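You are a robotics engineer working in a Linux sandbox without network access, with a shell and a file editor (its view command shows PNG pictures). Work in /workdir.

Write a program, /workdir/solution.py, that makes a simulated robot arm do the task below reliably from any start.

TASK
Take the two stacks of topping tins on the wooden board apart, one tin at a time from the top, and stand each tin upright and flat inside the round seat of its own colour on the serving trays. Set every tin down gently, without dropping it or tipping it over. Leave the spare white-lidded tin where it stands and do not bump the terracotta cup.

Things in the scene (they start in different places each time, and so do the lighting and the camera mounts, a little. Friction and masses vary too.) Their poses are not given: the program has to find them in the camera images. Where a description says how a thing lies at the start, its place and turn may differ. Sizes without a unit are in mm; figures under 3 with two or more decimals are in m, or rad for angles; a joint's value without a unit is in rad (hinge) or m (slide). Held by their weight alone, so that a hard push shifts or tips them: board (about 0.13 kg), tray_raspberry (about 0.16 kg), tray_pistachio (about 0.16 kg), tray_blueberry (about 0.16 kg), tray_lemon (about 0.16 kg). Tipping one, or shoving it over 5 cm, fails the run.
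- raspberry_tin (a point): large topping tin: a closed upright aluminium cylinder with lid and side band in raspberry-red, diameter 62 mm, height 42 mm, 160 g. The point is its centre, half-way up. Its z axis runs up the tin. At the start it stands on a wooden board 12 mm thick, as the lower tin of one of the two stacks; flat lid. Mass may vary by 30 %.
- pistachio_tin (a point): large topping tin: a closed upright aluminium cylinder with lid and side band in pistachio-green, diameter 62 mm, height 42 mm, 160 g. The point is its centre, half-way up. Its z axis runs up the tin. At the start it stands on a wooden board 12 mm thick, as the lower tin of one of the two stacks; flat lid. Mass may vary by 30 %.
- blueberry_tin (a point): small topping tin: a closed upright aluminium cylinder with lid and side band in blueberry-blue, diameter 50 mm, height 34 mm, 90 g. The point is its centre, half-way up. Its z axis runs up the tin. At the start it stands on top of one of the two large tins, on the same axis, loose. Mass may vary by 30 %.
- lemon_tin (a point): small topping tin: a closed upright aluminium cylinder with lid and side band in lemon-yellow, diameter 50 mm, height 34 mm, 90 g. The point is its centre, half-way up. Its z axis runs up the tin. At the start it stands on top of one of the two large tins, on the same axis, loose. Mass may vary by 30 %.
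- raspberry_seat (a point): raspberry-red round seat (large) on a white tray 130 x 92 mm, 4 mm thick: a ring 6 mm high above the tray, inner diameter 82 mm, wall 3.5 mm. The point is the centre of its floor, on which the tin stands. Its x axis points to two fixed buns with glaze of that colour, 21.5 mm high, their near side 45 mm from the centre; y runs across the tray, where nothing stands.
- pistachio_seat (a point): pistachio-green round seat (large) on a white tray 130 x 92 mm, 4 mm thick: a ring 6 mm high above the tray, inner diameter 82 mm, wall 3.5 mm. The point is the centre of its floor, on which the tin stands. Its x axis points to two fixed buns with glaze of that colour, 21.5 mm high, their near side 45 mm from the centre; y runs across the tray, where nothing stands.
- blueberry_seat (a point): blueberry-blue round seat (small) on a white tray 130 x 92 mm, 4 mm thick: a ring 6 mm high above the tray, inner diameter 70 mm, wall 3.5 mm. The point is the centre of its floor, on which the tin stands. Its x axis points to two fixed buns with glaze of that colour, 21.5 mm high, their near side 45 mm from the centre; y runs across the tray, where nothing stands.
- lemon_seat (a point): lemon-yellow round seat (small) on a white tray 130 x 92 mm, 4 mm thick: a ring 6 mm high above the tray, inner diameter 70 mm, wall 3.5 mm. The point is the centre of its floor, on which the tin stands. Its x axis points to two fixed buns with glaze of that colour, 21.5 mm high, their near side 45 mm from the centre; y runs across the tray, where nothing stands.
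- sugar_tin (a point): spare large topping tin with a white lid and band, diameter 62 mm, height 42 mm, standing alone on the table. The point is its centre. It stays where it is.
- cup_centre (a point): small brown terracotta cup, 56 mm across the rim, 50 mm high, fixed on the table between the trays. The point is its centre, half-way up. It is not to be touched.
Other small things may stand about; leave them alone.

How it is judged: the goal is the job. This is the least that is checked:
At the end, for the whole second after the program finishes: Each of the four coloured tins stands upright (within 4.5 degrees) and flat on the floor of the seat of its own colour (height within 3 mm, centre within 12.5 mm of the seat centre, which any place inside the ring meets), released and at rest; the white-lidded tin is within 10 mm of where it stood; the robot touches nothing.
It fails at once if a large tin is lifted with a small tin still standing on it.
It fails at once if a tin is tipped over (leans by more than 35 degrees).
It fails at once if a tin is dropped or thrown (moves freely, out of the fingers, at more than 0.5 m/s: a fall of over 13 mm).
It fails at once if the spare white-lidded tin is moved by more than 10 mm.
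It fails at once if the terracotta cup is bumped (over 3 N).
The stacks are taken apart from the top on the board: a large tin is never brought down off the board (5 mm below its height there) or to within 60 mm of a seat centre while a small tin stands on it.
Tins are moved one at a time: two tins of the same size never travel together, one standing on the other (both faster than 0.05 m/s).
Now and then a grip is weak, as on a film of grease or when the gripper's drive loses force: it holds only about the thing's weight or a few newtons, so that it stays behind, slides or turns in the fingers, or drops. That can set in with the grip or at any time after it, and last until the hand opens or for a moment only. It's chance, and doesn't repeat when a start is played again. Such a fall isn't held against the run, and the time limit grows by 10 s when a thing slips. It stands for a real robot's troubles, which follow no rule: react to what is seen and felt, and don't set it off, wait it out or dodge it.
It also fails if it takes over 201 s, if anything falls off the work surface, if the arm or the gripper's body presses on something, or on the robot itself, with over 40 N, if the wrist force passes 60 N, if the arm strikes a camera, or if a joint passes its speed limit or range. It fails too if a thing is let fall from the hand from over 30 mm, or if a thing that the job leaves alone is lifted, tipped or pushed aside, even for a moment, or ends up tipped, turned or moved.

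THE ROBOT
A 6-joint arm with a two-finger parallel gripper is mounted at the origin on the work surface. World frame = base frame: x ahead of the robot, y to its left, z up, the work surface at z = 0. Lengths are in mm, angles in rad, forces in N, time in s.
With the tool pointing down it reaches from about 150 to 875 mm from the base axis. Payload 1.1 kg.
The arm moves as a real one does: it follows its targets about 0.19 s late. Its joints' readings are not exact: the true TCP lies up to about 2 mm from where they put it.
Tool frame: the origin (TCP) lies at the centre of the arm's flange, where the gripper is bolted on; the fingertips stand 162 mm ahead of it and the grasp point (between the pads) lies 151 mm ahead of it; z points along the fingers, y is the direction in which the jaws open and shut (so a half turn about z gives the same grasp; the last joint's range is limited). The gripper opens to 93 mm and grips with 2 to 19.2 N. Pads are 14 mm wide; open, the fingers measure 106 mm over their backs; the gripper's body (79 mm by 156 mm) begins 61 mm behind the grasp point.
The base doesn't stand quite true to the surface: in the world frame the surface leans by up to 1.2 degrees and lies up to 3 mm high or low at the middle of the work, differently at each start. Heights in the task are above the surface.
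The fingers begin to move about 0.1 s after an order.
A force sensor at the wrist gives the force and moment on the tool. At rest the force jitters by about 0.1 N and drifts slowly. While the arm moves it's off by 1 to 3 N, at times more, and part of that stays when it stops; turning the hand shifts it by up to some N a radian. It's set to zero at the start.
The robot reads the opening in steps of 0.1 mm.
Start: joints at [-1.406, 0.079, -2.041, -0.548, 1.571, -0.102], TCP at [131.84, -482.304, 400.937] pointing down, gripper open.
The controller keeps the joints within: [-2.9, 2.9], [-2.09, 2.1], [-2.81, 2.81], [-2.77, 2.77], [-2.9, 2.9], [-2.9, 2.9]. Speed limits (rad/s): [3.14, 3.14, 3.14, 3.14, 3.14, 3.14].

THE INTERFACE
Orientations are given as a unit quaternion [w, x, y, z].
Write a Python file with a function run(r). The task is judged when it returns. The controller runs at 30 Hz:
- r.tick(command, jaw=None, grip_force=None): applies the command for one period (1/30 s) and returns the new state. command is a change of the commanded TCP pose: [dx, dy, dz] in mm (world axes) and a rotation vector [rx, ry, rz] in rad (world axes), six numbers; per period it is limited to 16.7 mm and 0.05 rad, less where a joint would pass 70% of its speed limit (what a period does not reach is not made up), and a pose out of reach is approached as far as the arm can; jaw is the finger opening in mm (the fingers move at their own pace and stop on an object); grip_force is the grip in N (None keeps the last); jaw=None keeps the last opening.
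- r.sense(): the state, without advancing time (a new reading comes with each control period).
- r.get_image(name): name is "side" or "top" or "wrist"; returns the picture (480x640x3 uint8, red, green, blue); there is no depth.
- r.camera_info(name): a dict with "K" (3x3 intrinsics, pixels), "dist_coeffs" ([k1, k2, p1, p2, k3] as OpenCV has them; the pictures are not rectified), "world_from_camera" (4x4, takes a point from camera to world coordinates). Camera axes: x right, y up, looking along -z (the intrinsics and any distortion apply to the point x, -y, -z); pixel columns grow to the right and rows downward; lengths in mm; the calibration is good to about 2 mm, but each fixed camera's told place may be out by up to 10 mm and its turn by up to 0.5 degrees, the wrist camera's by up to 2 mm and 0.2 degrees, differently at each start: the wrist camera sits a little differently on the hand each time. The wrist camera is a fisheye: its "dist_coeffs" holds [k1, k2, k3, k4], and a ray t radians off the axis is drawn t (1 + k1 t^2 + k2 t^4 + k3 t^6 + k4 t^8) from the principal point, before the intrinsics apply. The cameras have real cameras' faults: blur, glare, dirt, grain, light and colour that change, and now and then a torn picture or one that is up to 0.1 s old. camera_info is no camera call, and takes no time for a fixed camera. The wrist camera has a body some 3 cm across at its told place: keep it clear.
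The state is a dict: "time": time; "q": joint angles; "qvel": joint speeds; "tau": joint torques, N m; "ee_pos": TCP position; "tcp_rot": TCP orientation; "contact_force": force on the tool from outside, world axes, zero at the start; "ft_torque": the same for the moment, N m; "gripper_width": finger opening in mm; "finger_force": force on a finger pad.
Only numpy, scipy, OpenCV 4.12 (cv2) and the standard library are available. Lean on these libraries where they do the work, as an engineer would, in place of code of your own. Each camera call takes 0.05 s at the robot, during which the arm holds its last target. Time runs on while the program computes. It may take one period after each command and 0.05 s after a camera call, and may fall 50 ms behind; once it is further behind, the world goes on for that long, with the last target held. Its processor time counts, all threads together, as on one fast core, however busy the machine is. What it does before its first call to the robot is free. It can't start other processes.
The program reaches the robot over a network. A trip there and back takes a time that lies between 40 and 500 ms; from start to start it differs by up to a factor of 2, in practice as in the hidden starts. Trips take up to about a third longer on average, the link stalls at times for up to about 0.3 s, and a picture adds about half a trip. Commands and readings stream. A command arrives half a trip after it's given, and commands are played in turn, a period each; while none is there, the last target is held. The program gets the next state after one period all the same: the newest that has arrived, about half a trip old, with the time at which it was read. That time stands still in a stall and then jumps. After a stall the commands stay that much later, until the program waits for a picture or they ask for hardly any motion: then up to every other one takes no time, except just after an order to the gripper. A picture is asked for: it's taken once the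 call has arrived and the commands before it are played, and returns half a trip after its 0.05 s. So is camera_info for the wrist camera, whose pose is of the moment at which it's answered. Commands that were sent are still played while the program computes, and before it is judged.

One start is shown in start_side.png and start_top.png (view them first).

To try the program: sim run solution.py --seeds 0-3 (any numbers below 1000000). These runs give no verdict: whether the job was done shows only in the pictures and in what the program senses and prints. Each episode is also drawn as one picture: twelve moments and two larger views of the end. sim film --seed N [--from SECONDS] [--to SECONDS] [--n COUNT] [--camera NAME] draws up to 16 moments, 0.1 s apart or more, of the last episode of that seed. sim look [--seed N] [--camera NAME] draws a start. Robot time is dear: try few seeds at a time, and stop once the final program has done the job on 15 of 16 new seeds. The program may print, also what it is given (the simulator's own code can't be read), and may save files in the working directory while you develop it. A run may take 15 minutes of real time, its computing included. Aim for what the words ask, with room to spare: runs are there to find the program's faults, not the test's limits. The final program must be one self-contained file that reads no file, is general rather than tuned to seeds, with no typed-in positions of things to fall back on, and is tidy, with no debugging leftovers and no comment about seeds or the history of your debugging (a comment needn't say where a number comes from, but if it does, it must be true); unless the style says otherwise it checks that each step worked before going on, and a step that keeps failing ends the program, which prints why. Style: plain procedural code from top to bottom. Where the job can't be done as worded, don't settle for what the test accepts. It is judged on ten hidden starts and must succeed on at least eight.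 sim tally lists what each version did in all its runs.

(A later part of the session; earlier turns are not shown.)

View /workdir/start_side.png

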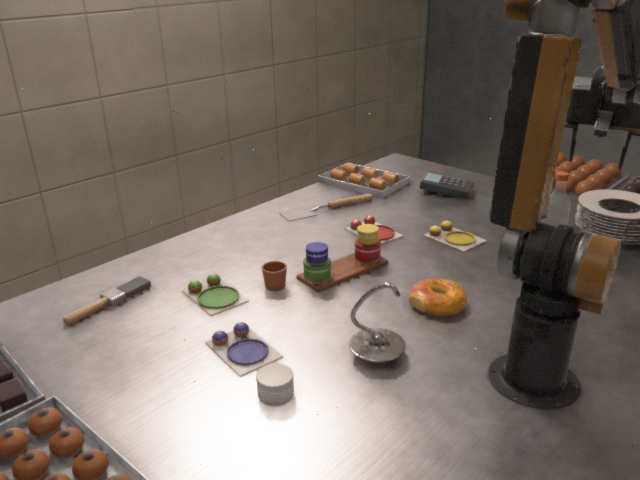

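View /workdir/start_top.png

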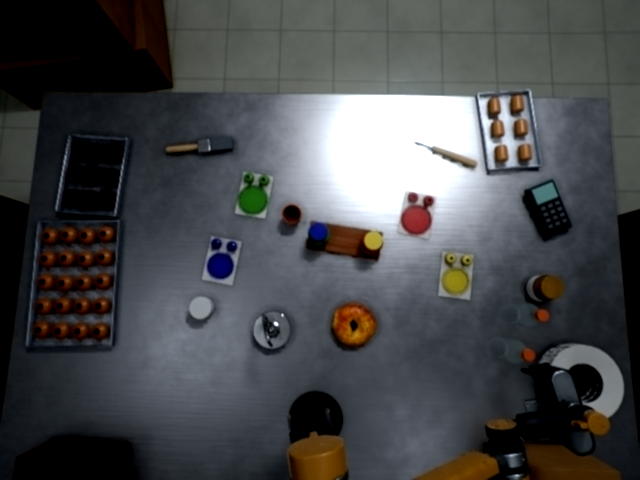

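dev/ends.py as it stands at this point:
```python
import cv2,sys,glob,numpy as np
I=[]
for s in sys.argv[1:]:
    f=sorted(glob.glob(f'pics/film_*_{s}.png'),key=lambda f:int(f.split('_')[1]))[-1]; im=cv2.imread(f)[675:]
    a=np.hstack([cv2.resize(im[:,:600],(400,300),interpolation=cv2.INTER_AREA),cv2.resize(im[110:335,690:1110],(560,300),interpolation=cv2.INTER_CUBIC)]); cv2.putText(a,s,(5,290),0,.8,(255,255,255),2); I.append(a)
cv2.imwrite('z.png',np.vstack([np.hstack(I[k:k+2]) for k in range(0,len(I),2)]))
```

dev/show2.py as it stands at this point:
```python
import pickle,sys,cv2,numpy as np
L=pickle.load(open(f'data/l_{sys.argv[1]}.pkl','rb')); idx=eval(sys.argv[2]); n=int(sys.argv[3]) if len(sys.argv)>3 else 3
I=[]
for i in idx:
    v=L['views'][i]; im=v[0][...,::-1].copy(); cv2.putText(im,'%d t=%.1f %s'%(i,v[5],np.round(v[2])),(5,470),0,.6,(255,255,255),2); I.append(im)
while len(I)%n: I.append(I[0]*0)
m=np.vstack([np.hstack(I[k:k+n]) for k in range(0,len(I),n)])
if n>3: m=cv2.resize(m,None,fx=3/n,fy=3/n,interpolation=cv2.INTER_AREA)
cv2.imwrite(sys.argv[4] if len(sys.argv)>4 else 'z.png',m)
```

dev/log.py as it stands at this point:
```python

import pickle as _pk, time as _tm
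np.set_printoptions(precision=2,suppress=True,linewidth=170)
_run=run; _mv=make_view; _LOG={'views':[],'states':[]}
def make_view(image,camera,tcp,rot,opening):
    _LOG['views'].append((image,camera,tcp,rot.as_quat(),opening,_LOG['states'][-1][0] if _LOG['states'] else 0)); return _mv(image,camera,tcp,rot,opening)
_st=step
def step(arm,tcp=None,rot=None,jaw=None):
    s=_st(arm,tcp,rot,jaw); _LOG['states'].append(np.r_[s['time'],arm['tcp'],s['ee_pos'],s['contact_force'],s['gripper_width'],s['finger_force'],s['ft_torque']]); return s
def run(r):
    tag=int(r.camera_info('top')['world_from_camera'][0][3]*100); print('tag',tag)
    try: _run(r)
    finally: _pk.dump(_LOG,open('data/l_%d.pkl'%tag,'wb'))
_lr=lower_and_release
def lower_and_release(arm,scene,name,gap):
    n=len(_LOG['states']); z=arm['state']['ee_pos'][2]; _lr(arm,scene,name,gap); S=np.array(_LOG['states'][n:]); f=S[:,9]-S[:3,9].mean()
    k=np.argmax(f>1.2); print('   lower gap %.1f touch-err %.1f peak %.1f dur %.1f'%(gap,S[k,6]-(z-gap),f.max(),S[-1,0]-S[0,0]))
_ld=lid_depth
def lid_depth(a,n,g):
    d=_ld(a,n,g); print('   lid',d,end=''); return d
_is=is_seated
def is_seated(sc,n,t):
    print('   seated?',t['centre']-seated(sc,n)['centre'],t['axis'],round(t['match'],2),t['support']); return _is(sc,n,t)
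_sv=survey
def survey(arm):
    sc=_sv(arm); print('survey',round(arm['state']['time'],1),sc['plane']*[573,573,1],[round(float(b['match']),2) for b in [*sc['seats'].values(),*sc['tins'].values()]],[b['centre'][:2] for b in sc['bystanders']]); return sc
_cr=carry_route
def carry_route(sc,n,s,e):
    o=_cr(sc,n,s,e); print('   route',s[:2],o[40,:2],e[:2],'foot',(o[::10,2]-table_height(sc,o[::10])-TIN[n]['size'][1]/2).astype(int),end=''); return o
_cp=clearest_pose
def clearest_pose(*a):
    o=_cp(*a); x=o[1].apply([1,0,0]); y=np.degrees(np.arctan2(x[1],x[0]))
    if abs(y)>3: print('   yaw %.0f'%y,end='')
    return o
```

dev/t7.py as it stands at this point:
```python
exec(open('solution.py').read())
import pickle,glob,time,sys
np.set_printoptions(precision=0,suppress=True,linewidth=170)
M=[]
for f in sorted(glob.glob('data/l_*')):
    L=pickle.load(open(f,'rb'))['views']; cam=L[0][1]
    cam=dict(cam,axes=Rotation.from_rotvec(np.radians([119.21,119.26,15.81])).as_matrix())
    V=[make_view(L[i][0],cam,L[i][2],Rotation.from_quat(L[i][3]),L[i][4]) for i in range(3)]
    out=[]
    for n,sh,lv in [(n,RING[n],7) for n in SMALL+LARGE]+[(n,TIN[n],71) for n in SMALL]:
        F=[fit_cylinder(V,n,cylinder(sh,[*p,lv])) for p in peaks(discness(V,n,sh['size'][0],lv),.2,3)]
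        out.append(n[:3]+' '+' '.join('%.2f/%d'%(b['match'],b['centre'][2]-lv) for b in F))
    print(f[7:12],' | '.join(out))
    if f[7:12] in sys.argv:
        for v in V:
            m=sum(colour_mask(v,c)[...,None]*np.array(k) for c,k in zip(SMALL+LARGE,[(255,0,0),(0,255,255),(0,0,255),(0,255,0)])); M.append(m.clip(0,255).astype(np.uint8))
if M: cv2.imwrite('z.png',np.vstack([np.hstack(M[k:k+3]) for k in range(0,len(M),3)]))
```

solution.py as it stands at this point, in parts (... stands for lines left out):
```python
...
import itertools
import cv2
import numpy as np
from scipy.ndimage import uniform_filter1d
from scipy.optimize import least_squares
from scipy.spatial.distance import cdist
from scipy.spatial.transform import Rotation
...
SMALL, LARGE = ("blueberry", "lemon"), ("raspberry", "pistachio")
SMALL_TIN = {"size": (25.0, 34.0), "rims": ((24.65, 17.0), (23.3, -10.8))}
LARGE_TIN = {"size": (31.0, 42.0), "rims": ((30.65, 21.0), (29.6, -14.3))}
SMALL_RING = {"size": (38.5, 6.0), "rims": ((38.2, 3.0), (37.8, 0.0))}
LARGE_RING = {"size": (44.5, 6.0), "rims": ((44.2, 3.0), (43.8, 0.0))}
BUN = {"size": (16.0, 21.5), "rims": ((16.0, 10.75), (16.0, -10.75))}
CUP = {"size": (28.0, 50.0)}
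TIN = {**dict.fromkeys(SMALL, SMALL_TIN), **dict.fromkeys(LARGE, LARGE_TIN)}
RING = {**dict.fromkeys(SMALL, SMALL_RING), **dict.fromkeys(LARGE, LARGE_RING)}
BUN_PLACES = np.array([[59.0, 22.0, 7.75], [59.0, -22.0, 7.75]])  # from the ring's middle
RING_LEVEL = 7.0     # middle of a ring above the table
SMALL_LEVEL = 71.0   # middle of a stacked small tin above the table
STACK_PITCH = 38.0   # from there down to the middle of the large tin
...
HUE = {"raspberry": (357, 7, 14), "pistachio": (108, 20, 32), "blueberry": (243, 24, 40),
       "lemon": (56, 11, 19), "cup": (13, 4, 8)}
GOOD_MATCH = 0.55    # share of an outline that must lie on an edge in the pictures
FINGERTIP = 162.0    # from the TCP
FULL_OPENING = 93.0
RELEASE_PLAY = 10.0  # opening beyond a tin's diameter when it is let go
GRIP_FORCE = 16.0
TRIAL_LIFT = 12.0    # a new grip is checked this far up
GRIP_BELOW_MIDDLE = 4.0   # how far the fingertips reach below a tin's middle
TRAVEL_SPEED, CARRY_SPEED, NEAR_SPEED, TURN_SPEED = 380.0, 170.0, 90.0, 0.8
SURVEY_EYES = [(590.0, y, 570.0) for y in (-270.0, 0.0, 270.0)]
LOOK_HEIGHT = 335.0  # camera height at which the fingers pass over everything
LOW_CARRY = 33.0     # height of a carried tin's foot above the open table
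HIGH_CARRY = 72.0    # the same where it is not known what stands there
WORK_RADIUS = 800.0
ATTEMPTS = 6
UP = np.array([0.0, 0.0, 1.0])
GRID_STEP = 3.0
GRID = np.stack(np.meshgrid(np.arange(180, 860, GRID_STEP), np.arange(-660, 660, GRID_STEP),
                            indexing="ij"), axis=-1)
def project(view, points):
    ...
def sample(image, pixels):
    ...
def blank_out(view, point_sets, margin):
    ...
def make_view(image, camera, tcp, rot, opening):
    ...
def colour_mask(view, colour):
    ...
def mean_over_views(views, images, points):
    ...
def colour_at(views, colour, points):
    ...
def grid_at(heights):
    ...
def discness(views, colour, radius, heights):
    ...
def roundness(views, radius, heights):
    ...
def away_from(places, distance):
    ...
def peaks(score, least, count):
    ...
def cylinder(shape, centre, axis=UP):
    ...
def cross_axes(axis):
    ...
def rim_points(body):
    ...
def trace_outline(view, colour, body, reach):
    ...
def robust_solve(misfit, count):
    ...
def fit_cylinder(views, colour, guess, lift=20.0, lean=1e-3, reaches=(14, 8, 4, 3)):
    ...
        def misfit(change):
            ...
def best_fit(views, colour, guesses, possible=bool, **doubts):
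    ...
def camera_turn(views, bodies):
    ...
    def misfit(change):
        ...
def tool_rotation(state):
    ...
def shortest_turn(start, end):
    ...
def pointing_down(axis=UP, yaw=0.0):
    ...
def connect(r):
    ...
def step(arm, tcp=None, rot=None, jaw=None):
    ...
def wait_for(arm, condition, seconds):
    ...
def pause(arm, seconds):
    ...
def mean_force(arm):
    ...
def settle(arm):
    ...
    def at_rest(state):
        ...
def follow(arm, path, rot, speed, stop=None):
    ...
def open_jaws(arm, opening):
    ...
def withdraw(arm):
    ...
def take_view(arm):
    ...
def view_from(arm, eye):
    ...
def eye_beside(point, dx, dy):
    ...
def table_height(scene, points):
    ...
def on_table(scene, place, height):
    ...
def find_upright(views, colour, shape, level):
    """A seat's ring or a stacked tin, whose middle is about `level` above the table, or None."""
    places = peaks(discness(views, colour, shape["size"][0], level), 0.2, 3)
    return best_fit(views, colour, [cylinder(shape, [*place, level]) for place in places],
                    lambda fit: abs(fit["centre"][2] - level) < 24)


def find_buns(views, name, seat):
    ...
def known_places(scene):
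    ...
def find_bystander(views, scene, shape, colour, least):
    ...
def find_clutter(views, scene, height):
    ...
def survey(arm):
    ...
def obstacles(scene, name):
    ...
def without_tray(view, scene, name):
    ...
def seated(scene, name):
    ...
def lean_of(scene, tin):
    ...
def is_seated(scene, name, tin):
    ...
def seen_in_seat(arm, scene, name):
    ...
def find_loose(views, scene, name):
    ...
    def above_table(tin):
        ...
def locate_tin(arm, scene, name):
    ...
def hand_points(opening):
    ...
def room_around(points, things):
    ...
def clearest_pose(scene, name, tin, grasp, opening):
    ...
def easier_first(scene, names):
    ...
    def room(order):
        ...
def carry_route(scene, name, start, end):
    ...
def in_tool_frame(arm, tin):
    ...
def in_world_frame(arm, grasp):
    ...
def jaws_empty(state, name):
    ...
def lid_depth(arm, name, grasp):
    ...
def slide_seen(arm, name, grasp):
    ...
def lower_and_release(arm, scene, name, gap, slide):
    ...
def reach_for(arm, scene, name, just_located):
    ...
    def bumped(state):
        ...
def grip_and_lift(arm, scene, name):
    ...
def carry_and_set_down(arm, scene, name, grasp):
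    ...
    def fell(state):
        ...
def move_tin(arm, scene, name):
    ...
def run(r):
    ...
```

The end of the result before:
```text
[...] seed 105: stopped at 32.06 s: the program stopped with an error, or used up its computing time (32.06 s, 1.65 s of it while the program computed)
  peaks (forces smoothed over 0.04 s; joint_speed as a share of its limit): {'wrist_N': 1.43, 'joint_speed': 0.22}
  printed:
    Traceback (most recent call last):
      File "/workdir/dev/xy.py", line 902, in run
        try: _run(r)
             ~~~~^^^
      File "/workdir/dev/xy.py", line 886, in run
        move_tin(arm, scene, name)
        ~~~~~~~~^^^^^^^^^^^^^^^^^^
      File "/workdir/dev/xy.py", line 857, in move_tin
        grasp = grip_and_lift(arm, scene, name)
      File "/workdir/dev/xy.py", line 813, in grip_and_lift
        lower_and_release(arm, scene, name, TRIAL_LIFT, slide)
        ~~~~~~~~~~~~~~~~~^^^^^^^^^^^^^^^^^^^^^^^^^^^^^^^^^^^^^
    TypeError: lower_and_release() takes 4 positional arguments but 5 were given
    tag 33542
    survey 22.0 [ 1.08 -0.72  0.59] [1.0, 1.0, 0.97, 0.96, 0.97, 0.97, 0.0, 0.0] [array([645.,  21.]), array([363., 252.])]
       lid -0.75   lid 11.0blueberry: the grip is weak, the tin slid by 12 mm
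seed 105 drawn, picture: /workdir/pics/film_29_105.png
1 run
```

```bash
cd /workdir; export OMP_NUM_THREADS=1; sed -i 's/def lower_and_release(arm,scene,name,gap):/def lower_and_release(arm,scene,name,gap,slide):/; s/_lr(arm,scene,name,gap);/_lr(arm,scene,name,gap,slide);/' dev/log.py
sed "s|'%.2f/%d'%(b\['match'\],b\['centre'\]\[2\]-lv) for b in F|'%.2f/%d%s'%(b['match'],b['support'],b['centre'] if b is not F[0] else '') for b in F if b['match']>.46|" dev/t7.py > dev/t7b.py; python3 dev/t7b.py
cat solution.py dev/log.py dev/yaw.py > dev/xy.py; sim run dev/xy.py --seeds 105
```

```text
28516 blu 1.00/128 | lem 0.82/82 | ras 0.88/146 | pis 0.91/156 | blu 0.76/98 | lem 0.68/70
31093 blu 0.99/120 | lem 0.97/134 | ras 0.85/136 | pis 0.92/162 | blu 0.73/77 | lem 0.79/110
31209 blu 0.98/155 | lem 0.98/163 | ras 0.91/106 | pis 0.91/156 | blu 0.99/190 | lem 0.89/150
31425 blu 1.00/192 | lem 0.94/141 | ras 0.92/108 | pis 1.00/128 | blu 0.98/186 | lem 0.93/166 0.55/8[ 233. -112.   21.]
31555 blu 1.00/192 | lem 0.96/118 | ras 0.89/100 | pis 0.99/155 | blu 0.94/170 | lem 0.90/152 0.48/-6[ 466. -473.   20.]
31599 blu 0.99/147 | lem 0.95/172 | ras 0.90/126 | pis 0.98/184 | blu 0.92/162 | lem 0.91/158
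31713 blu 1.00/192 | lem 1.00/128 | ras 0.96/178 | pis 0.88/96 | blu 0.88/146 | lem 0.89/127
32331 blu 0.95/172 | lem 0.98/124 | ras 0.96/154 | pis 0.91/104 | blu 0.95/172 | lem 0.83/126
32627 blu 0.93/164 | lem 1.00/128 | ras 0.90/102 | pis 0.80/116 | blu 0.85/134 | lem 0.96/144 0.59/12[ 344. -653.   53.]
33365 blu 0.95/116 | lem 0.80/114 | ras 0.92/147 | pis 0.94/112 | blu 0.81/118 | lem 0.84/130
33542 blu 1.00/128 | lem 0.85/134 | ras 0.86/140 | pis 0.95/114 | blu 0.88/144 | lem 0.81/120
34549 blu 0.99/165 | lem 0.98/156 | ras 0.96/141 | pis 0.99/126 | blu 0.99/190 | lem 0.92/160 0.78/18[ 324. -607.   65.]
34726 blu 0.93/164 | lem 0.99/138 | ras 0.84/129 | pis 0.91/104 | blu 0.91/156 | lem 0.86/140
seed 105: ran (119.74 s, 1.52 s of it while the program computed)
  peaks (forces smoothed over 0.04 s; joint_speed as a share of its limit): {'wrist_N': 9.98, 'joint_speed': 0.43}
  printed:
    tag 33542
    survey 22.0 [ 0.12 -1.15  1.39] [1.0, 1.0, 0.96, 0.96, 0.96, 0.96, 0.0, 0.0] [array([645.,  18.]), array([363., 252.])]
       lid -0.5   lid -0.5   route [ 469.06 -119.37] [ 515.22 -266.73] [ 560.23 -410.41] foot [72 72 72 37 33 33 33 33]   lid 0.5   lower gap 17.8 touch-err -0.1 peak 8.5 dur 5.1
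       seated? [ 1.07 -0.4  -0.  ] [-0.  0.  1.] 1.0 20
    blueberry: seen standing in its seat at 46 s
       lid 0.25   lid 0.25   route [467.82  28.2 ] [525.59  84.94] [581.92 140.25] foot [72 72 72 72 72 52 33 33]   lid -0.75   lower gap 17.7 touch-err -0.4 peak 10.2 dur 4.7
       seated? [ 1.51 -2.21  0.  ] [-0.  0.  1.] 1.0 18
    lemon: seen standing in its seat at 69 s
       lid -0.25   lid 0.0   route [468.42  28.91] [565.15 -62.5 ] [ 590.47 -190.06] foot [33 33 33 33 33 33 33 33]   lid -0.25   lower gap 21.8 touch-err -0.7 peak 3.2 dur 5.4
       seated? [ 0.62 -1.51  0.  ] [-0.  0.  1.] 1.0 26
    raspberry: seen standing in its seat at 92 s
       lid 0.0   lid -0.25   route [ 468.82 -120.3 ] [465.25 197.07] [422.39 503.58] foot [33 33 33 33 33 33 33 33]   lid 0.75   lower gap 21.8 touch-err 1.6 peak 10.5 dur 4.9
       seated? [ 2.58  0.85 -0.  ] [-0.  0.  1.] 1.0 25
    pistachio: seen standing in its seat at 118 s
seed 105 drawn, picture: /workdir/pics/film_30_105.png
1 run
```

```bash
cd /workdir; python3 - <<'E'
s=open('solution.py').read()
a='''lambda fit: abs(fit["centre"][2] - level) < 24)'''
assert s.count(a)==1
s=s.replace(a,'''lambda fit: abs(fit["centre"][2] - level) < 24 and fit["support"] > 30)''')
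open('solution.py','w').write(s)
E
python3 -m pyflakes solution.py; wc -l solution.py; sed -n '1,55p;/^# -* the scene/,/^# -* handling/p' solution.py
```

```bash
cd /workdir; md5sum solution.py; sim run solution.py --seeds 300-307; python3 dev/ends.py 300 301 302 303 304 305 306 307
```

View /workdir/z.png

```text
890 solution.py
"""Unstack four topping tins and stand each in the seat of its own colour.

All things are found with the wrist camera, by fitting cylinder outlines to
pictures taken from several places. Lengths are in mm, forces in N, angles in rad.
"""
import itertools

import cv2
import numpy as np
from scipy.ndimage import uniform_filter1d
from scipy.optimize import least_squares
from scipy.spatial.distance import cdist
from scipy.spatial.transform import Rotation

cv2.setNumThreads(1)

# Sizes are (radius, height). The rims of the coloured part of a tin or a ring are
# (radius, height above the middle): the foot of a tin is bare and a little narrower.
SMALL, LARGE = ("blueberry", "lemon"), ("raspberry", "pistachio")
SMALL_TIN = {"size": (25.0, 34.0), "rims": ((24.65, 17.0), (23.3, -10.8))}
LARGE_TIN = {"size": (31.0, 42.0), "rims": ((30.65, 21.0), (29.6, -14.3))}
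SMALL_RING = {"size": (38.5, 6.0), "rims": ((38.2, 3.0), (37.8, 0.0))}
LARGE_RING = {"size": (44.5, 6.0), "rims": ((44.2, 3.0), (43.8, 0.0))}
BUN = {"size": (16.0, 21.5), "rims": ((16.0, 10.75), (16.0, -10.75))}
CUP = {"size": (28.0, 50.0)}
TIN = {**dict.fromkeys(SMALL, SMALL_TIN), **dict.fromkeys(LARGE, LARGE_TIN)}
RING = {**dict.fromkeys(SMALL, SMALL_RING), **dict.fromkeys(LARGE, LARGE_RING)}
BUN_PLACES = np.array([[59.0, 22.0, 7.75], [59.0, -22.0, 7.75]])  # from the ring's middle
RING_LEVEL = 7.0     # middle of a ring above the table
SMALL_LEVEL = 71.0   # middle of a stacked small tin above the table
STACK_PITCH = 38.0   # from there down to the middle of the large tin

# Hues in degrees: (middle, half width that counts fully, half width that counts at all).
HUE = {"raspberry": (357, 7, 14), "pistachio": (108, 20, 32), "blueberry": (243, 24, 40),
       "lemon": (56, 11, 19), "cup": (13, 4, 8)}
GOOD_MATCH = 0.55    # share of an outline that must lie on an edge in the pictures

FINGERTIP = 162.0    # from the TCP
FULL_OPENING = 93.0
RELEASE_PLAY = 10.0  # opening beyond a tin's diameter when it is let go
GRIP_FORCE = 16.0
TRIAL_LIFT = 12.0    # a new grip is checked this far up
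GRIP_BELOW_MIDDLE = 4.0   # how far the fingertips reach below a tin's middle
TRAVEL_SPEED, CARRY_SPEED, NEAR_SPEED, TURN_SPEED = 380.0, 170.0, 90.0, 0.8
SURVEY_EYES = [(590.0, y, 570.0) for y in (-270.0, 0.0, 270.0)]
LOOK_HEIGHT = 335.0  # camera height at which the fingers pass over everything
LOW_CARRY = 33.0     # height of a carried tin's foot above the open table
HIGH_CARRY = 72.0    # the same where it is not known what stands there
WORK_RADIUS = 800.0
ATTEMPTS = 6

UP = np.array([0.0, 0.0, 1.0])
GRID_STEP = 3.0
GRID = np.stack(np.meshgrid(np.arange(180, 860, GRID_STEP), np.arange(-660, 660, GRID_STEP),
                            indexing="ij"), axis=-1)
# ---------------------------------------------------------------- the scene

def table_height(scene, points):
    return np.asarray(points)[..., :2] @ scene["plane"][:2] + scene["plane"][2]


def on_table(scene, place, height):
    return np.append(place[:2], table_height(scene, place) + height)


def find_upright(views, colour, shape, level):
    """A seat's ring or a stacked tin, whose middle is about `level` above the table, or None."""
    places = peaks(discness(views, colour, shape["size"][0], level), 0.2, 3)
    return best_fit(views, colour, [cylinder(shape, [*place, level]) for place in places],
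                    lambda fit: abs(fit["centre"][2] - level) < 24 and fit["support"] > 30)


def find_buns(views, name, seat):
    """The two buns beside a seat: the turn of the tray that puts the most colour on them."""
    turns = Rotation.from_euler("z", np.radians(np.arange(0, 360, 2)))
    places = np.stack([seat["centre"] + turns.apply(place) for place in BUN_PLACES], axis=1)
    glaze = [[8, 0, 6], [-8, 0, 6], [0, 8, 6], [0, -8, 6]]
    colour = colour_at(views, name, (places[:, :, None] + glaze).reshape(len(places), -1, 3))
    best = np.argmax(uniform_filter1d(colour.mean(axis=1), 7, mode="wrap"))
    return [cylinder(BUN, place) for place in places[best]]


def known_places(scene):
    """Points on the trays and along the board."""
    bodies = [*scene["seats"].values(), *itertools.chain(*scene["buns"].values())]
    board = np.linspace(*(scene["tins"][name]["centre"] for name in SMALL), 5)
    return [*board, *(body["centre"] for body in bodies + scene["bystanders"])]


def find_bystander(views, scene, shape, colour, least):
    """A list with the cup or the spare tin, found by its rim and colour; empty if unsure."""
    radius, height = shape["size"]
    top = table_height(scene, GRID) + height
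    score = roundness(views, radius - 1, top)
    if colour:
        score = score + discness(views, colour, radius, top - 10)
    return [cylinder(shape, on_table(scene, place, height / 2))
            for place in peaks(score * away_from(known_places(scene), 55), least, 1)]


def find_clutter(views, scene, height):
    """Thin columns that stand for other coloured things that may be about this high."""
    vivid = [((view["hsv"][..., 1] > 0.35) & (view["hsv"][..., 2] > 25)
              & (sum(colour_mask(view, name) for name in TIN) < 0.5)).astype(np.float32)
             for view in views]
    share = mean_over_views(views, vivid, grid_at(table_height(scene, GRID) + height - 25))
    taken = cv2.blur(share * away_from(known_places(scene), 65), (5, 5))[::5, ::5] > 0.65
    return [cylinder({"size": (12.0, height)}, on_table(scene, place, height / 2))
            for place in GRID[::5, ::5][taken]]


def survey(arm):
    """Find the seats, the tins, the table's plane and the things to keep clear of."""
    wanted = [(name, RING[name], RING_LEVEL) for name in SMALL + LARGE]
    wanted += [(name, TIN[name], SMALL_LEVEL) for name in SMALL]
    follow(arm, arm["tcp"] + 60 * UP, arm["rot"], TRAVEL_SPEED)
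    views = []
    for shift, way in (([0, 0, 0], 1), ([-60, 90, -40], -1), ([50, -90, -40], 1)):
        views += [view_from(arm, np.add(eye, shift)) for eye in SURVEY_EYES[::way]]
        bodies = [find_upright(views, *item) for item in wanted]
        if all(bodies):
            break
    else:
        missing = [item[0] for item, body in zip(wanted, bodies) if not body]
        raise RuntimeError(f"no seat or no stacked tin found for {missing}")

    # A closer look at each seat, which also serves to true up the camera's mount.
    overview = views[:]
    for seat in sorted(bodies[:4], key=lambda seat: -seat["centre"][1]):
        views.append(view_from(arm, eye_beside(seat["centre"], 30, 0)))
    colours, _, levels = zip(*wanted)
    turn = camera_turn(views, list(zip(colours, bodies)))
    for holder in views + [arm["camera"]]:
        holder["axes"] = holder["axes"] @ turn
    bodies = [fit_cylinder(views, colour, body, reaches=(6, 3)) for colour, body in zip(colours, bodies)]

    centres = np.array([body["centre"] for body in bodies])
    plane = np.linalg.lstsq(np.c_[centres[:, :2], np.ones(6)], centres[:, 2] - levels)[0]
    normal = np.append(-plane[:2], 1.0) / np.hypot(1.0, np.linalg.norm(plane[:2]))
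    scene = {"plane": plane, "normal": normal, "bystanders": []}
    for body, level in zip(bodies, levels):
        height = body["centre"][2] - table_height(scene, body["centre"]) - level
        if abs(height) > 8:
            raise RuntimeError("the seats and the stacks are not seen on one plane")
        body.update(axis=normal, centre=on_table(scene, body["centre"], level + height / 2))
    scene["seats"] = dict(zip(colours[:4], bodies[:4]))
    scene["tins"] = dict(zip(SMALL, bodies[4:]))
    scene["buns"] = {name: find_buns(views, name, seat) for name, seat in scene["seats"].items()}

    lower = [cylinder(LARGE_TIN, tin["centre"] - STACK_PITCH * normal, normal) for tin in bodies[4:]]
    pairing = max((LARGE, LARGE[::-1]), key=lambda names: sum(
        colour_at(views, name, rim_points(tin)[None]).sum() for name, tin in zip(names, lower)))
    scene["tins"].update(zip(pairing, lower))
    scene["bystanders"] += find_bystander(overview, scene, CUP, "cup", 0.75)
    scene["bystanders"] += find_bystander(overview, scene, LARGE_TIN, None, 0.35)
    scene["low clutter"] = find_clutter(views, scene, 55.0)     # in the way of a carried tin
    scene["tall clutter"] = find_clutter(views, scene, 125.0)   # in the way of the hand
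    return scene


def obstacles(scene, name):
    """Everything that stands on the table, but for the tin being moved."""
    return [*scene["bystanders"], *itertools.chain(*scene["buns"].values()),
            *(tin for other, tin in scene["tins"].items() if other != name)]


def without_tray(view, scene, name):
    """The view without the seat and the buns that have the same colour as this tin."""
    bodies = [scene["seats"][name], *scene["buns"][name]]
    return blank_out(view, [rim_points(body) for body in bodies], 1)


def seated(scene, name):
    """The tin as it stands in the middle of its seat."""
    seat = scene["seats"][name]
    rise = (TIN[name]["size"][1] - seat["size"][1]) / 2
    return cylinder(TIN[name], seat["centre"] + rise * seat["axis"], seat["axis"])


def lean_of(scene, tin):
    return np.arccos(np.clip(tin["axis"] @ scene["normal"], -1, 1))


def is_seated(scene, name, tin):
    """Whether a measured tin stands well inside its ring, and so flat on the seat's floor."""
    off = tin["centre"] - seated(scene, name)["centre"]
    return np.linalg.norm(off[:2]) < 6.5 and abs(off[2]) < 3 and lean_of(scene, tin) < 0.15


def seen_in_seat(arm, scene, name):
    """Check a tin from the side, from where its lid shows beyond the ring."""
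    goal = seated(scene, name)
    view = view_from(arm, eye_beside(goal["centre"], 30, -np.copysign(200, goal["centre"][1])))
    tin = best_fit([without_tray(view, scene, name)], name, [goal], lift=0.1, reaches=(8, 4, 3))
    return bool(tin) and is_seated(scene, name, tin)


def find_loose(views, scene, name):
    """A tin that may stand, lean or lie anywhere, or None."""
    radius, height = TIN[name]["size"]
    views = [without_tray(view, scene, name) for view in views]
    places = peaks(discness(views, name, radius, 30.0), 0.2, 2)
    guesses = [cylinder(TIN[name], on_table(scene, place, level), scene["normal"])
               for place in places for level in (height / 2 + 5, height / 2 + 45)]
    guesses += [cylinder(TIN[name], on_table(scene, place, radius), [np.cos(turn), np.sin(turn), 0])
                for place in places[:1] for turn in np.arange(6) * np.pi / 3]
    goal = seated(scene, name)
    guesses += [{**goal, "centre": goal["centre"] + shift}
                for shift in ([0, 0, 0], [16, 0, 3], [-16, 0, 3], [0, 16, 3], [0, -16, 3])]

    def above_table(tin):
        lean = lean_of(scene, tin)
        foot = tin["centre"][2] - height / 2 * abs(np.cos(lean)) - radius * np.sin(lean)
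        return foot > table_height(scene, tin["centre"]) - 5

    return best_fit(views, name, guesses, above_table, lean=0.15, reaches=(16, 12, 8, 4, 3))


def locate_tin(arm, scene, name):
    """Find a tin again, by looking from three sides at where it was last known to be."""
    near = scene["tins"][name]["centre"]
    for _ in range(3):
        side = np.copysign(190, arm["tcp"][1] - near[1])
        views = [view_from(arm, eye_beside(near, dx, dy))
                 for dx, dy in ((30, side), (170, 0), (30, -side))]
        for other, seat in scene["seats"].items():   # a falling tin may have moved a tray
            fit = fit_cylinder(views, other, seat, lift=0.01, reaches=(8, 4, 3))
            if fit["support"] > 50:
                scene["seats"][other] = fit
        tin = find_loose(views, scene, name)
        if tin and np.linalg.norm((tin["centre"] - near)[:2]) < 70:
            return tin
        tin = tin or find_loose([view_from(arm, np.array(eye)) for eye in SURVEY_EYES], scene, name)
        near = tin["centre"] if tin else near
    raise RuntimeError(f"the {name} tin cannot be found: it is upside down or out of sight")


# ---------------------------------------------------------------- planning

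def hand_points(opening):
    """Points on the fingers and on the underside of the gripper's body, in the tool frame."""
    half = opening / 2
    fingers = itertools.product((-7, 7), (-half - 7, -half, half, half + 7),
                                np.linspace(100, FINGERTIP, 6))
    body = itertools.product(np.linspace(-40, 40, 5), np.linspace(-78, 78, 9), (90,))
    return np.array([*fingers, *body])


def room_around(points, things):
    """The least distance from the points to upright things; 20 mm counts as plenty."""
    room = 20.0
    for thing in things:
        off = points - thing["centre"]
        room = min(room, np.maximum(np.linalg.norm(off[:, :2], axis=1) - thing["size"][0],
                                    off[:, 2] - thing["size"][1] / 2).min())
    return room


def clearest_pose(scene, name, tin, grasp, opening):
    """The tool pose about a tin's axis that leaves the hand room, with the least turning.

    `grasp` is the tin's centre and axis in the tool frame.
    """
    clutter = [thing for thing in scene["tall clutter"]
               if np.linalg.norm((thing["centre"] - tin["centre"])[:2]) < 150]
    poses = []
    for yaw in np.radians(np.arange(-90, 91, 10)):
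        rot = pointing_down(tin["axis"], yaw) * shortest_turn(grasp["axis"], -UP)
        tcp = tin["centre"] - rot.apply(grasp["centre"])
        points = tcp + rot.apply(hand_points(opening))
        room = min(room_around(points, obstacles(scene, name)),
                   3 * np.min(points[:, 2] - table_height(scene, points)))
        if room > 0:
            score = room + max(room_around(points, clutter), 0) / 2 - 4 * abs(yaw)
            poses.append((score, tcp, rot))
    if not poses:
        raise RuntimeError(f"there is no room for the hand at the {name} tin")
    return max(poses, key=lambda pose: pose[0])[1:]


def easier_first(scene, names):
    """Two tins, first the one whose straight way to its seat stays further from the other."""
    def room(order):
        way = np.linspace(scene["tins"][order[0]]["centre"], scene["seats"][order[0]]["centre"], 20)
        return np.linalg.norm((way - scene["tins"][order[1]]["centre"])[:, :2], axis=1).min()

    return max((names, names[::-1]), key=room)


def carry_route(scene, name, start, end):
    """Points for the tin's centre on a low curve that goes round things, or else over them."""
    radius, height = TIN[name]["size"]
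    things = obstacles(scene, name) + scene["low clutter"]
    centres = np.array([thing["centre"] for thing in things])
    radii, heights = np.array([thing["size"] for thing in things]).T
    tops = centres[:, 2] + heights / 2 - table_height(scene, centres)
    places = np.array([start, *(body["centre"] for body in scene["seats"].values())])[:, :2]
    share = np.linspace(0, 1, 80)[:, None]
    line = (end - start)[:2]
    aside = np.array([-line[1], line[0]]) / max(np.linalg.norm(line), 100.0)
    best = None
    for bow, wave in itertools.product(range(-180, 181, 20), range(-60, 61, 20)):
        route = start[:2] + share * line + aside * (bow * np.sin(np.pi * share)
                                                    + wave * np.sin(2 * np.pi * share))
        length = np.append(0, np.cumsum(np.linalg.norm(np.diff(route, axis=0), axis=1)))
        strays = max(np.max(places.min(axis=0) - route) - 35, np.max(route - places.max(axis=0)) - 35,
                     np.linalg.norm(route, axis=1).max() - WORK_RADIUS, 0)
        gaps = cdist(route, centres[:, :2]) - radii - radius
        cost = (length[-1] + 20 * strays
                + 0.2 * (radii * tops) @ np.clip(1 - gaps.min(axis=0) / 50, 0, 1.5) ** 2)
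        if best is None or cost < best[0]:
            best = (cost, route, length, gaps)
    _, route, length, gaps = best

    # The tin's foot clears whatever the tin or the fingers beside it pass over.
    foot = np.maximum(np.max((tops + 18) * (gaps < 0.45 * tops), axis=1),
                      LOW_CARRY if len(scene["bystanders"]) == 2 else HIGH_CARRY)
    foot[0] = max(foot[0], start[2] - table_height(scene, start) - height / 2)
    foot = np.max(foot - np.abs(length[:, None] - length), axis=1)
    return np.c_[route, table_height(scene, route) + foot + height / 2]


# ---------------------------------------------------------------- handling
```

```text
21c8394175589b7377d6ba4bbed17b70  solution.py
seed 300: ran (103.07 s, 1.42 s of it while the program computed)
  peaks (forces smoothed over 0.04 s; joint_speed as a share of its limit): {'wrist_N': 8.54, 'joint_speed': 0.29}
  printed:
    lemon: seen standing in its seat at 41 s
    blueberry: seen standing in its seat at 62 s
    raspberry: seen standing in its seat at 82 s
    pistachio: seen standing in its seat at 102 s
seed 301: ran (129.28 s, 2.16 s of it while the program computed)
  peaks (forces smoothed over 0.04 s; joint_speed as a share of its limit): {'wrist_N': 7.27, 'joint_speed': 0.26}
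  printed:
    blueberry: the grip is weak, the tin slid by 12 mm
    blueberry: seen standing in its seat at 65 s
    lemon: seen standing in its seat at 85 s
    raspberry: seen standing in its seat at 105 s
    pistachio: seen standing in its seat at 128 s
seed 302: ran (110.57 s, 1.78 s of it while the program computed)
  peaks (forces smoothed over 0.04 s; joint_speed as a share of its limit): {'wrist_N': 10.29, 'joint_speed': 0.28}
  printed:
    blueberry: seen standing in its seat at 43 s
    lemon: seen standing in its seat at 64 s
    pistachio: seen standing in its seat at 86 s
    raspberry: seen standing in its seat at 109 s
seed 303: ran (102.61 s, 1.43 s of it while the program computed)
  peaks (forces smoothed over 0.04 s; joint_speed as a share of its limit): {'wrist_N': 7.13, 'joint_speed': 0.26}
  printed:
    lemon: seen standing in its seat at 39 s
    blueberry: seen standing in its seat at 61 s
    raspberry: seen standing in its seat at 80 s
    pistachio: seen standing in its seat at 101 s
seed 304: ran (113.81 s, 1.96 s of it while the program computed)
  peaks (forces smoothed over 0.04 s; joint_speed as a share of its limit): {'wrist_N': 11.9, 'joint_speed': 0.27}
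  printed:
    blueberry: seen standing in its seat at 46 s
    lemon: seen standing in its seat at 69 s
    raspberry: seen standing in its seat at 90 s
    pistachio: seen standing in its seat at 112 s
seed 305: ran (109.32 s, 1.48 s of it while the program computed)
  peaks (forces smoothed over 0.04 s; joint_speed as a share of its limit): {'wrist_N': 10.01, 'joint_speed': 0.24}
  printed:
    blueberry: the tin has slid by 6 mm in the fingers
    blueberry: seen standing in its seat at 43 s
    lemon: seen standing in its seat at 66 s
    pistachio: seen standing in its seat at 85 s
    raspberry: the tin has slid by 3 mm in the fingers
    raspberry: seen standing in its seat at 108 s
seed 306: ran (121.98 s, 5.28 s of it while the program computed)
  peaks (forces smoothed over 0.04 s; joint_speed as a share of its limit): {'wrist_N': 8.72, 'joint_speed': 0.32}
  printed:
    blueberry: seen standing in its seat at 50 s
    lemon: seen standing in its seat at 71 s
    raspberry: seen standing in its seat at 91 s
    pistachio: looking for the tin again
    pistachio: seen standing in its seat at 120 s
seed 307: ran (120.57 s, 2.93 s of it while the program computed)
  peaks (forces smoothed over 0.04 s; joint_speed as a share of its limit): {'wrist_N': 12.5, 'joint_speed': 0.29}
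  printed:
    blueberry: seen standing in its seat at 58 s
    lemon: seen standing in its seat at 79 s
    raspberry: seen standing in its seat at 99 s
    pistachio: seen standing in its seat at 119 s
seed 300 drawn, picture: /workdir/pics/film_38_300.png
seed 301 drawn, picture: /workdir/pics/film_38_301.png
seed 302 drawn, picture: /workdir/pics/film_38_302.png
seed 303 drawn, picture: /workdir/pics/film_38_303.png
seed 304 drawn, picture: /workdir/pics/film_38_304.png
seed 305 drawn, picture: /workdir/pics/film_38_305.png
seed 306 drawn, picture: /workdir/pics/film_38_306.png
seed 307 drawn, picture: /workdir/pics/film_38_307.png
8 run
```

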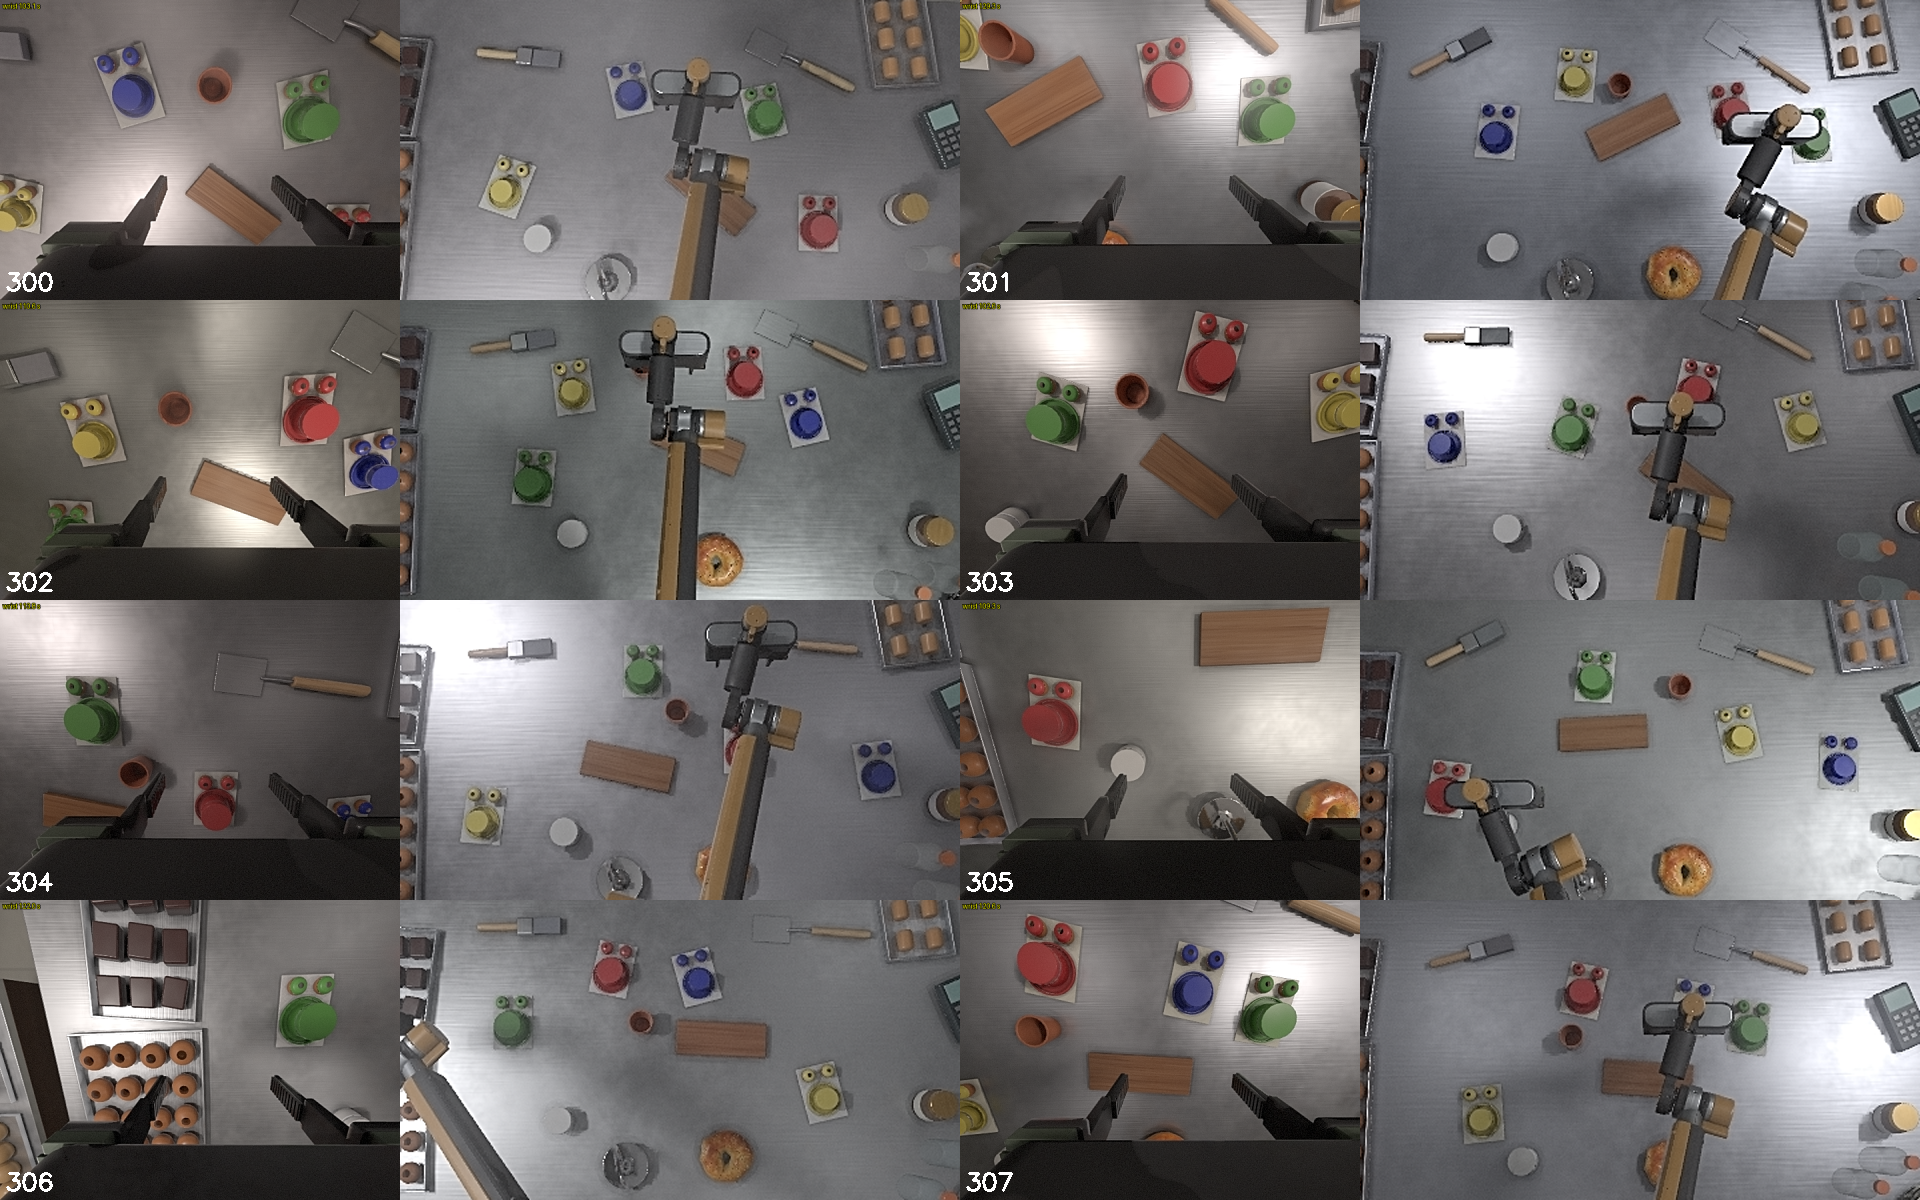

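```bash
cd /workdir; export OMP_NUM_THREADS=1; cat > dev/fu.py <<'E'
_fu=find_upright
def find_upright(views,c,sh,lv):
    b=_fu(views,c,sh,lv)
    if not b: print('miss',len(views),c,lv,[(f['centre'],round(f['match'],2),int(f['support'])) for f in [fit_cylinder(views,c,cylinder(sh,[*p,lv])) for p in peaks(discness(views,c,sh['size'][0],lv),.2,3)]])
    return b
E
cat solution.py dev/log.py dev/fu.py | sed 's/^    try: _run(r)/    global move_tin\n    def move_tin(arm,sc,n): raise RuntimeError("probe")\n    try: _run(r)/' > dev/x.py; sim run dev/x.py --seeds 306,307 | tee probe.txt; T=($(grep tag probe.txt | awk '{print $2}')); python3 dev/show2.py ${T[0]} "range(3)" 3 a.png; python3 dev/show2.py ${T[1]} "range(6)" 3 b.png; python3 -c "
import cv2,numpy as np;cv2.imwrite('z.png',np.vstack([cv2.imread('a.png'),cv2.imread('b.png')]))"
```

View /workdir/z.png

```text
seed 306: ran (30.41 s, 3.02 s of it while the program computed)
  peaks (forces smoothed over 0.04 s; joint_speed as a share of its limit): {'wrist_N': 0.85, 'joint_speed': 0.25}
  printed:
    tag 34565
    miss 3 pistachio 7.0 [(array([551.65, 394.4 ,  -2.06]), np.float64(0.59), 22), (array([ 510.63, -184.12,   16.81]), np.float64(0.19), -118)]
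    survey 28.1 [-2.96  9.67  3.35] [1.0, 0.97, 0.95, 0.73, 0.99, 0.9, 0.0, 0.0] [array([564.,  90.]), array([339., 276.])]
    stopped: probe
seed 307: ran (28.7 s, 2.91 s of it while the program computed)
  peaks (forces smoothed over 0.04 s; joint_speed as a share of its limit): {'wrist_N': 1.06, 'joint_speed': 0.29}
  printed:
    tag 32389
    miss 3 blueberry 7.0 [(array([ 612.94, -156.53,    3.13]), np.float64(0.58), 30), (array([434.36,  60.92,  -6.38]), np.float64(0.17), -126), (array([439.54, -14.95,   8.93]), np.float64(0.17), -126)]
    survey 26.0 [-4.44  6.39  1.83] [0.86, 0.87, 0.98, 0.92, 1.0, 0.95, 0.0, 0.0] [array([555., 123.]), array([276., 225.])]
    stopped: probe
seed 306 drawn, picture: /workdir/pics/film_40_306.png
seed 307 drawn, picture: /workdir/pics/film_40_307.png
2 run
```

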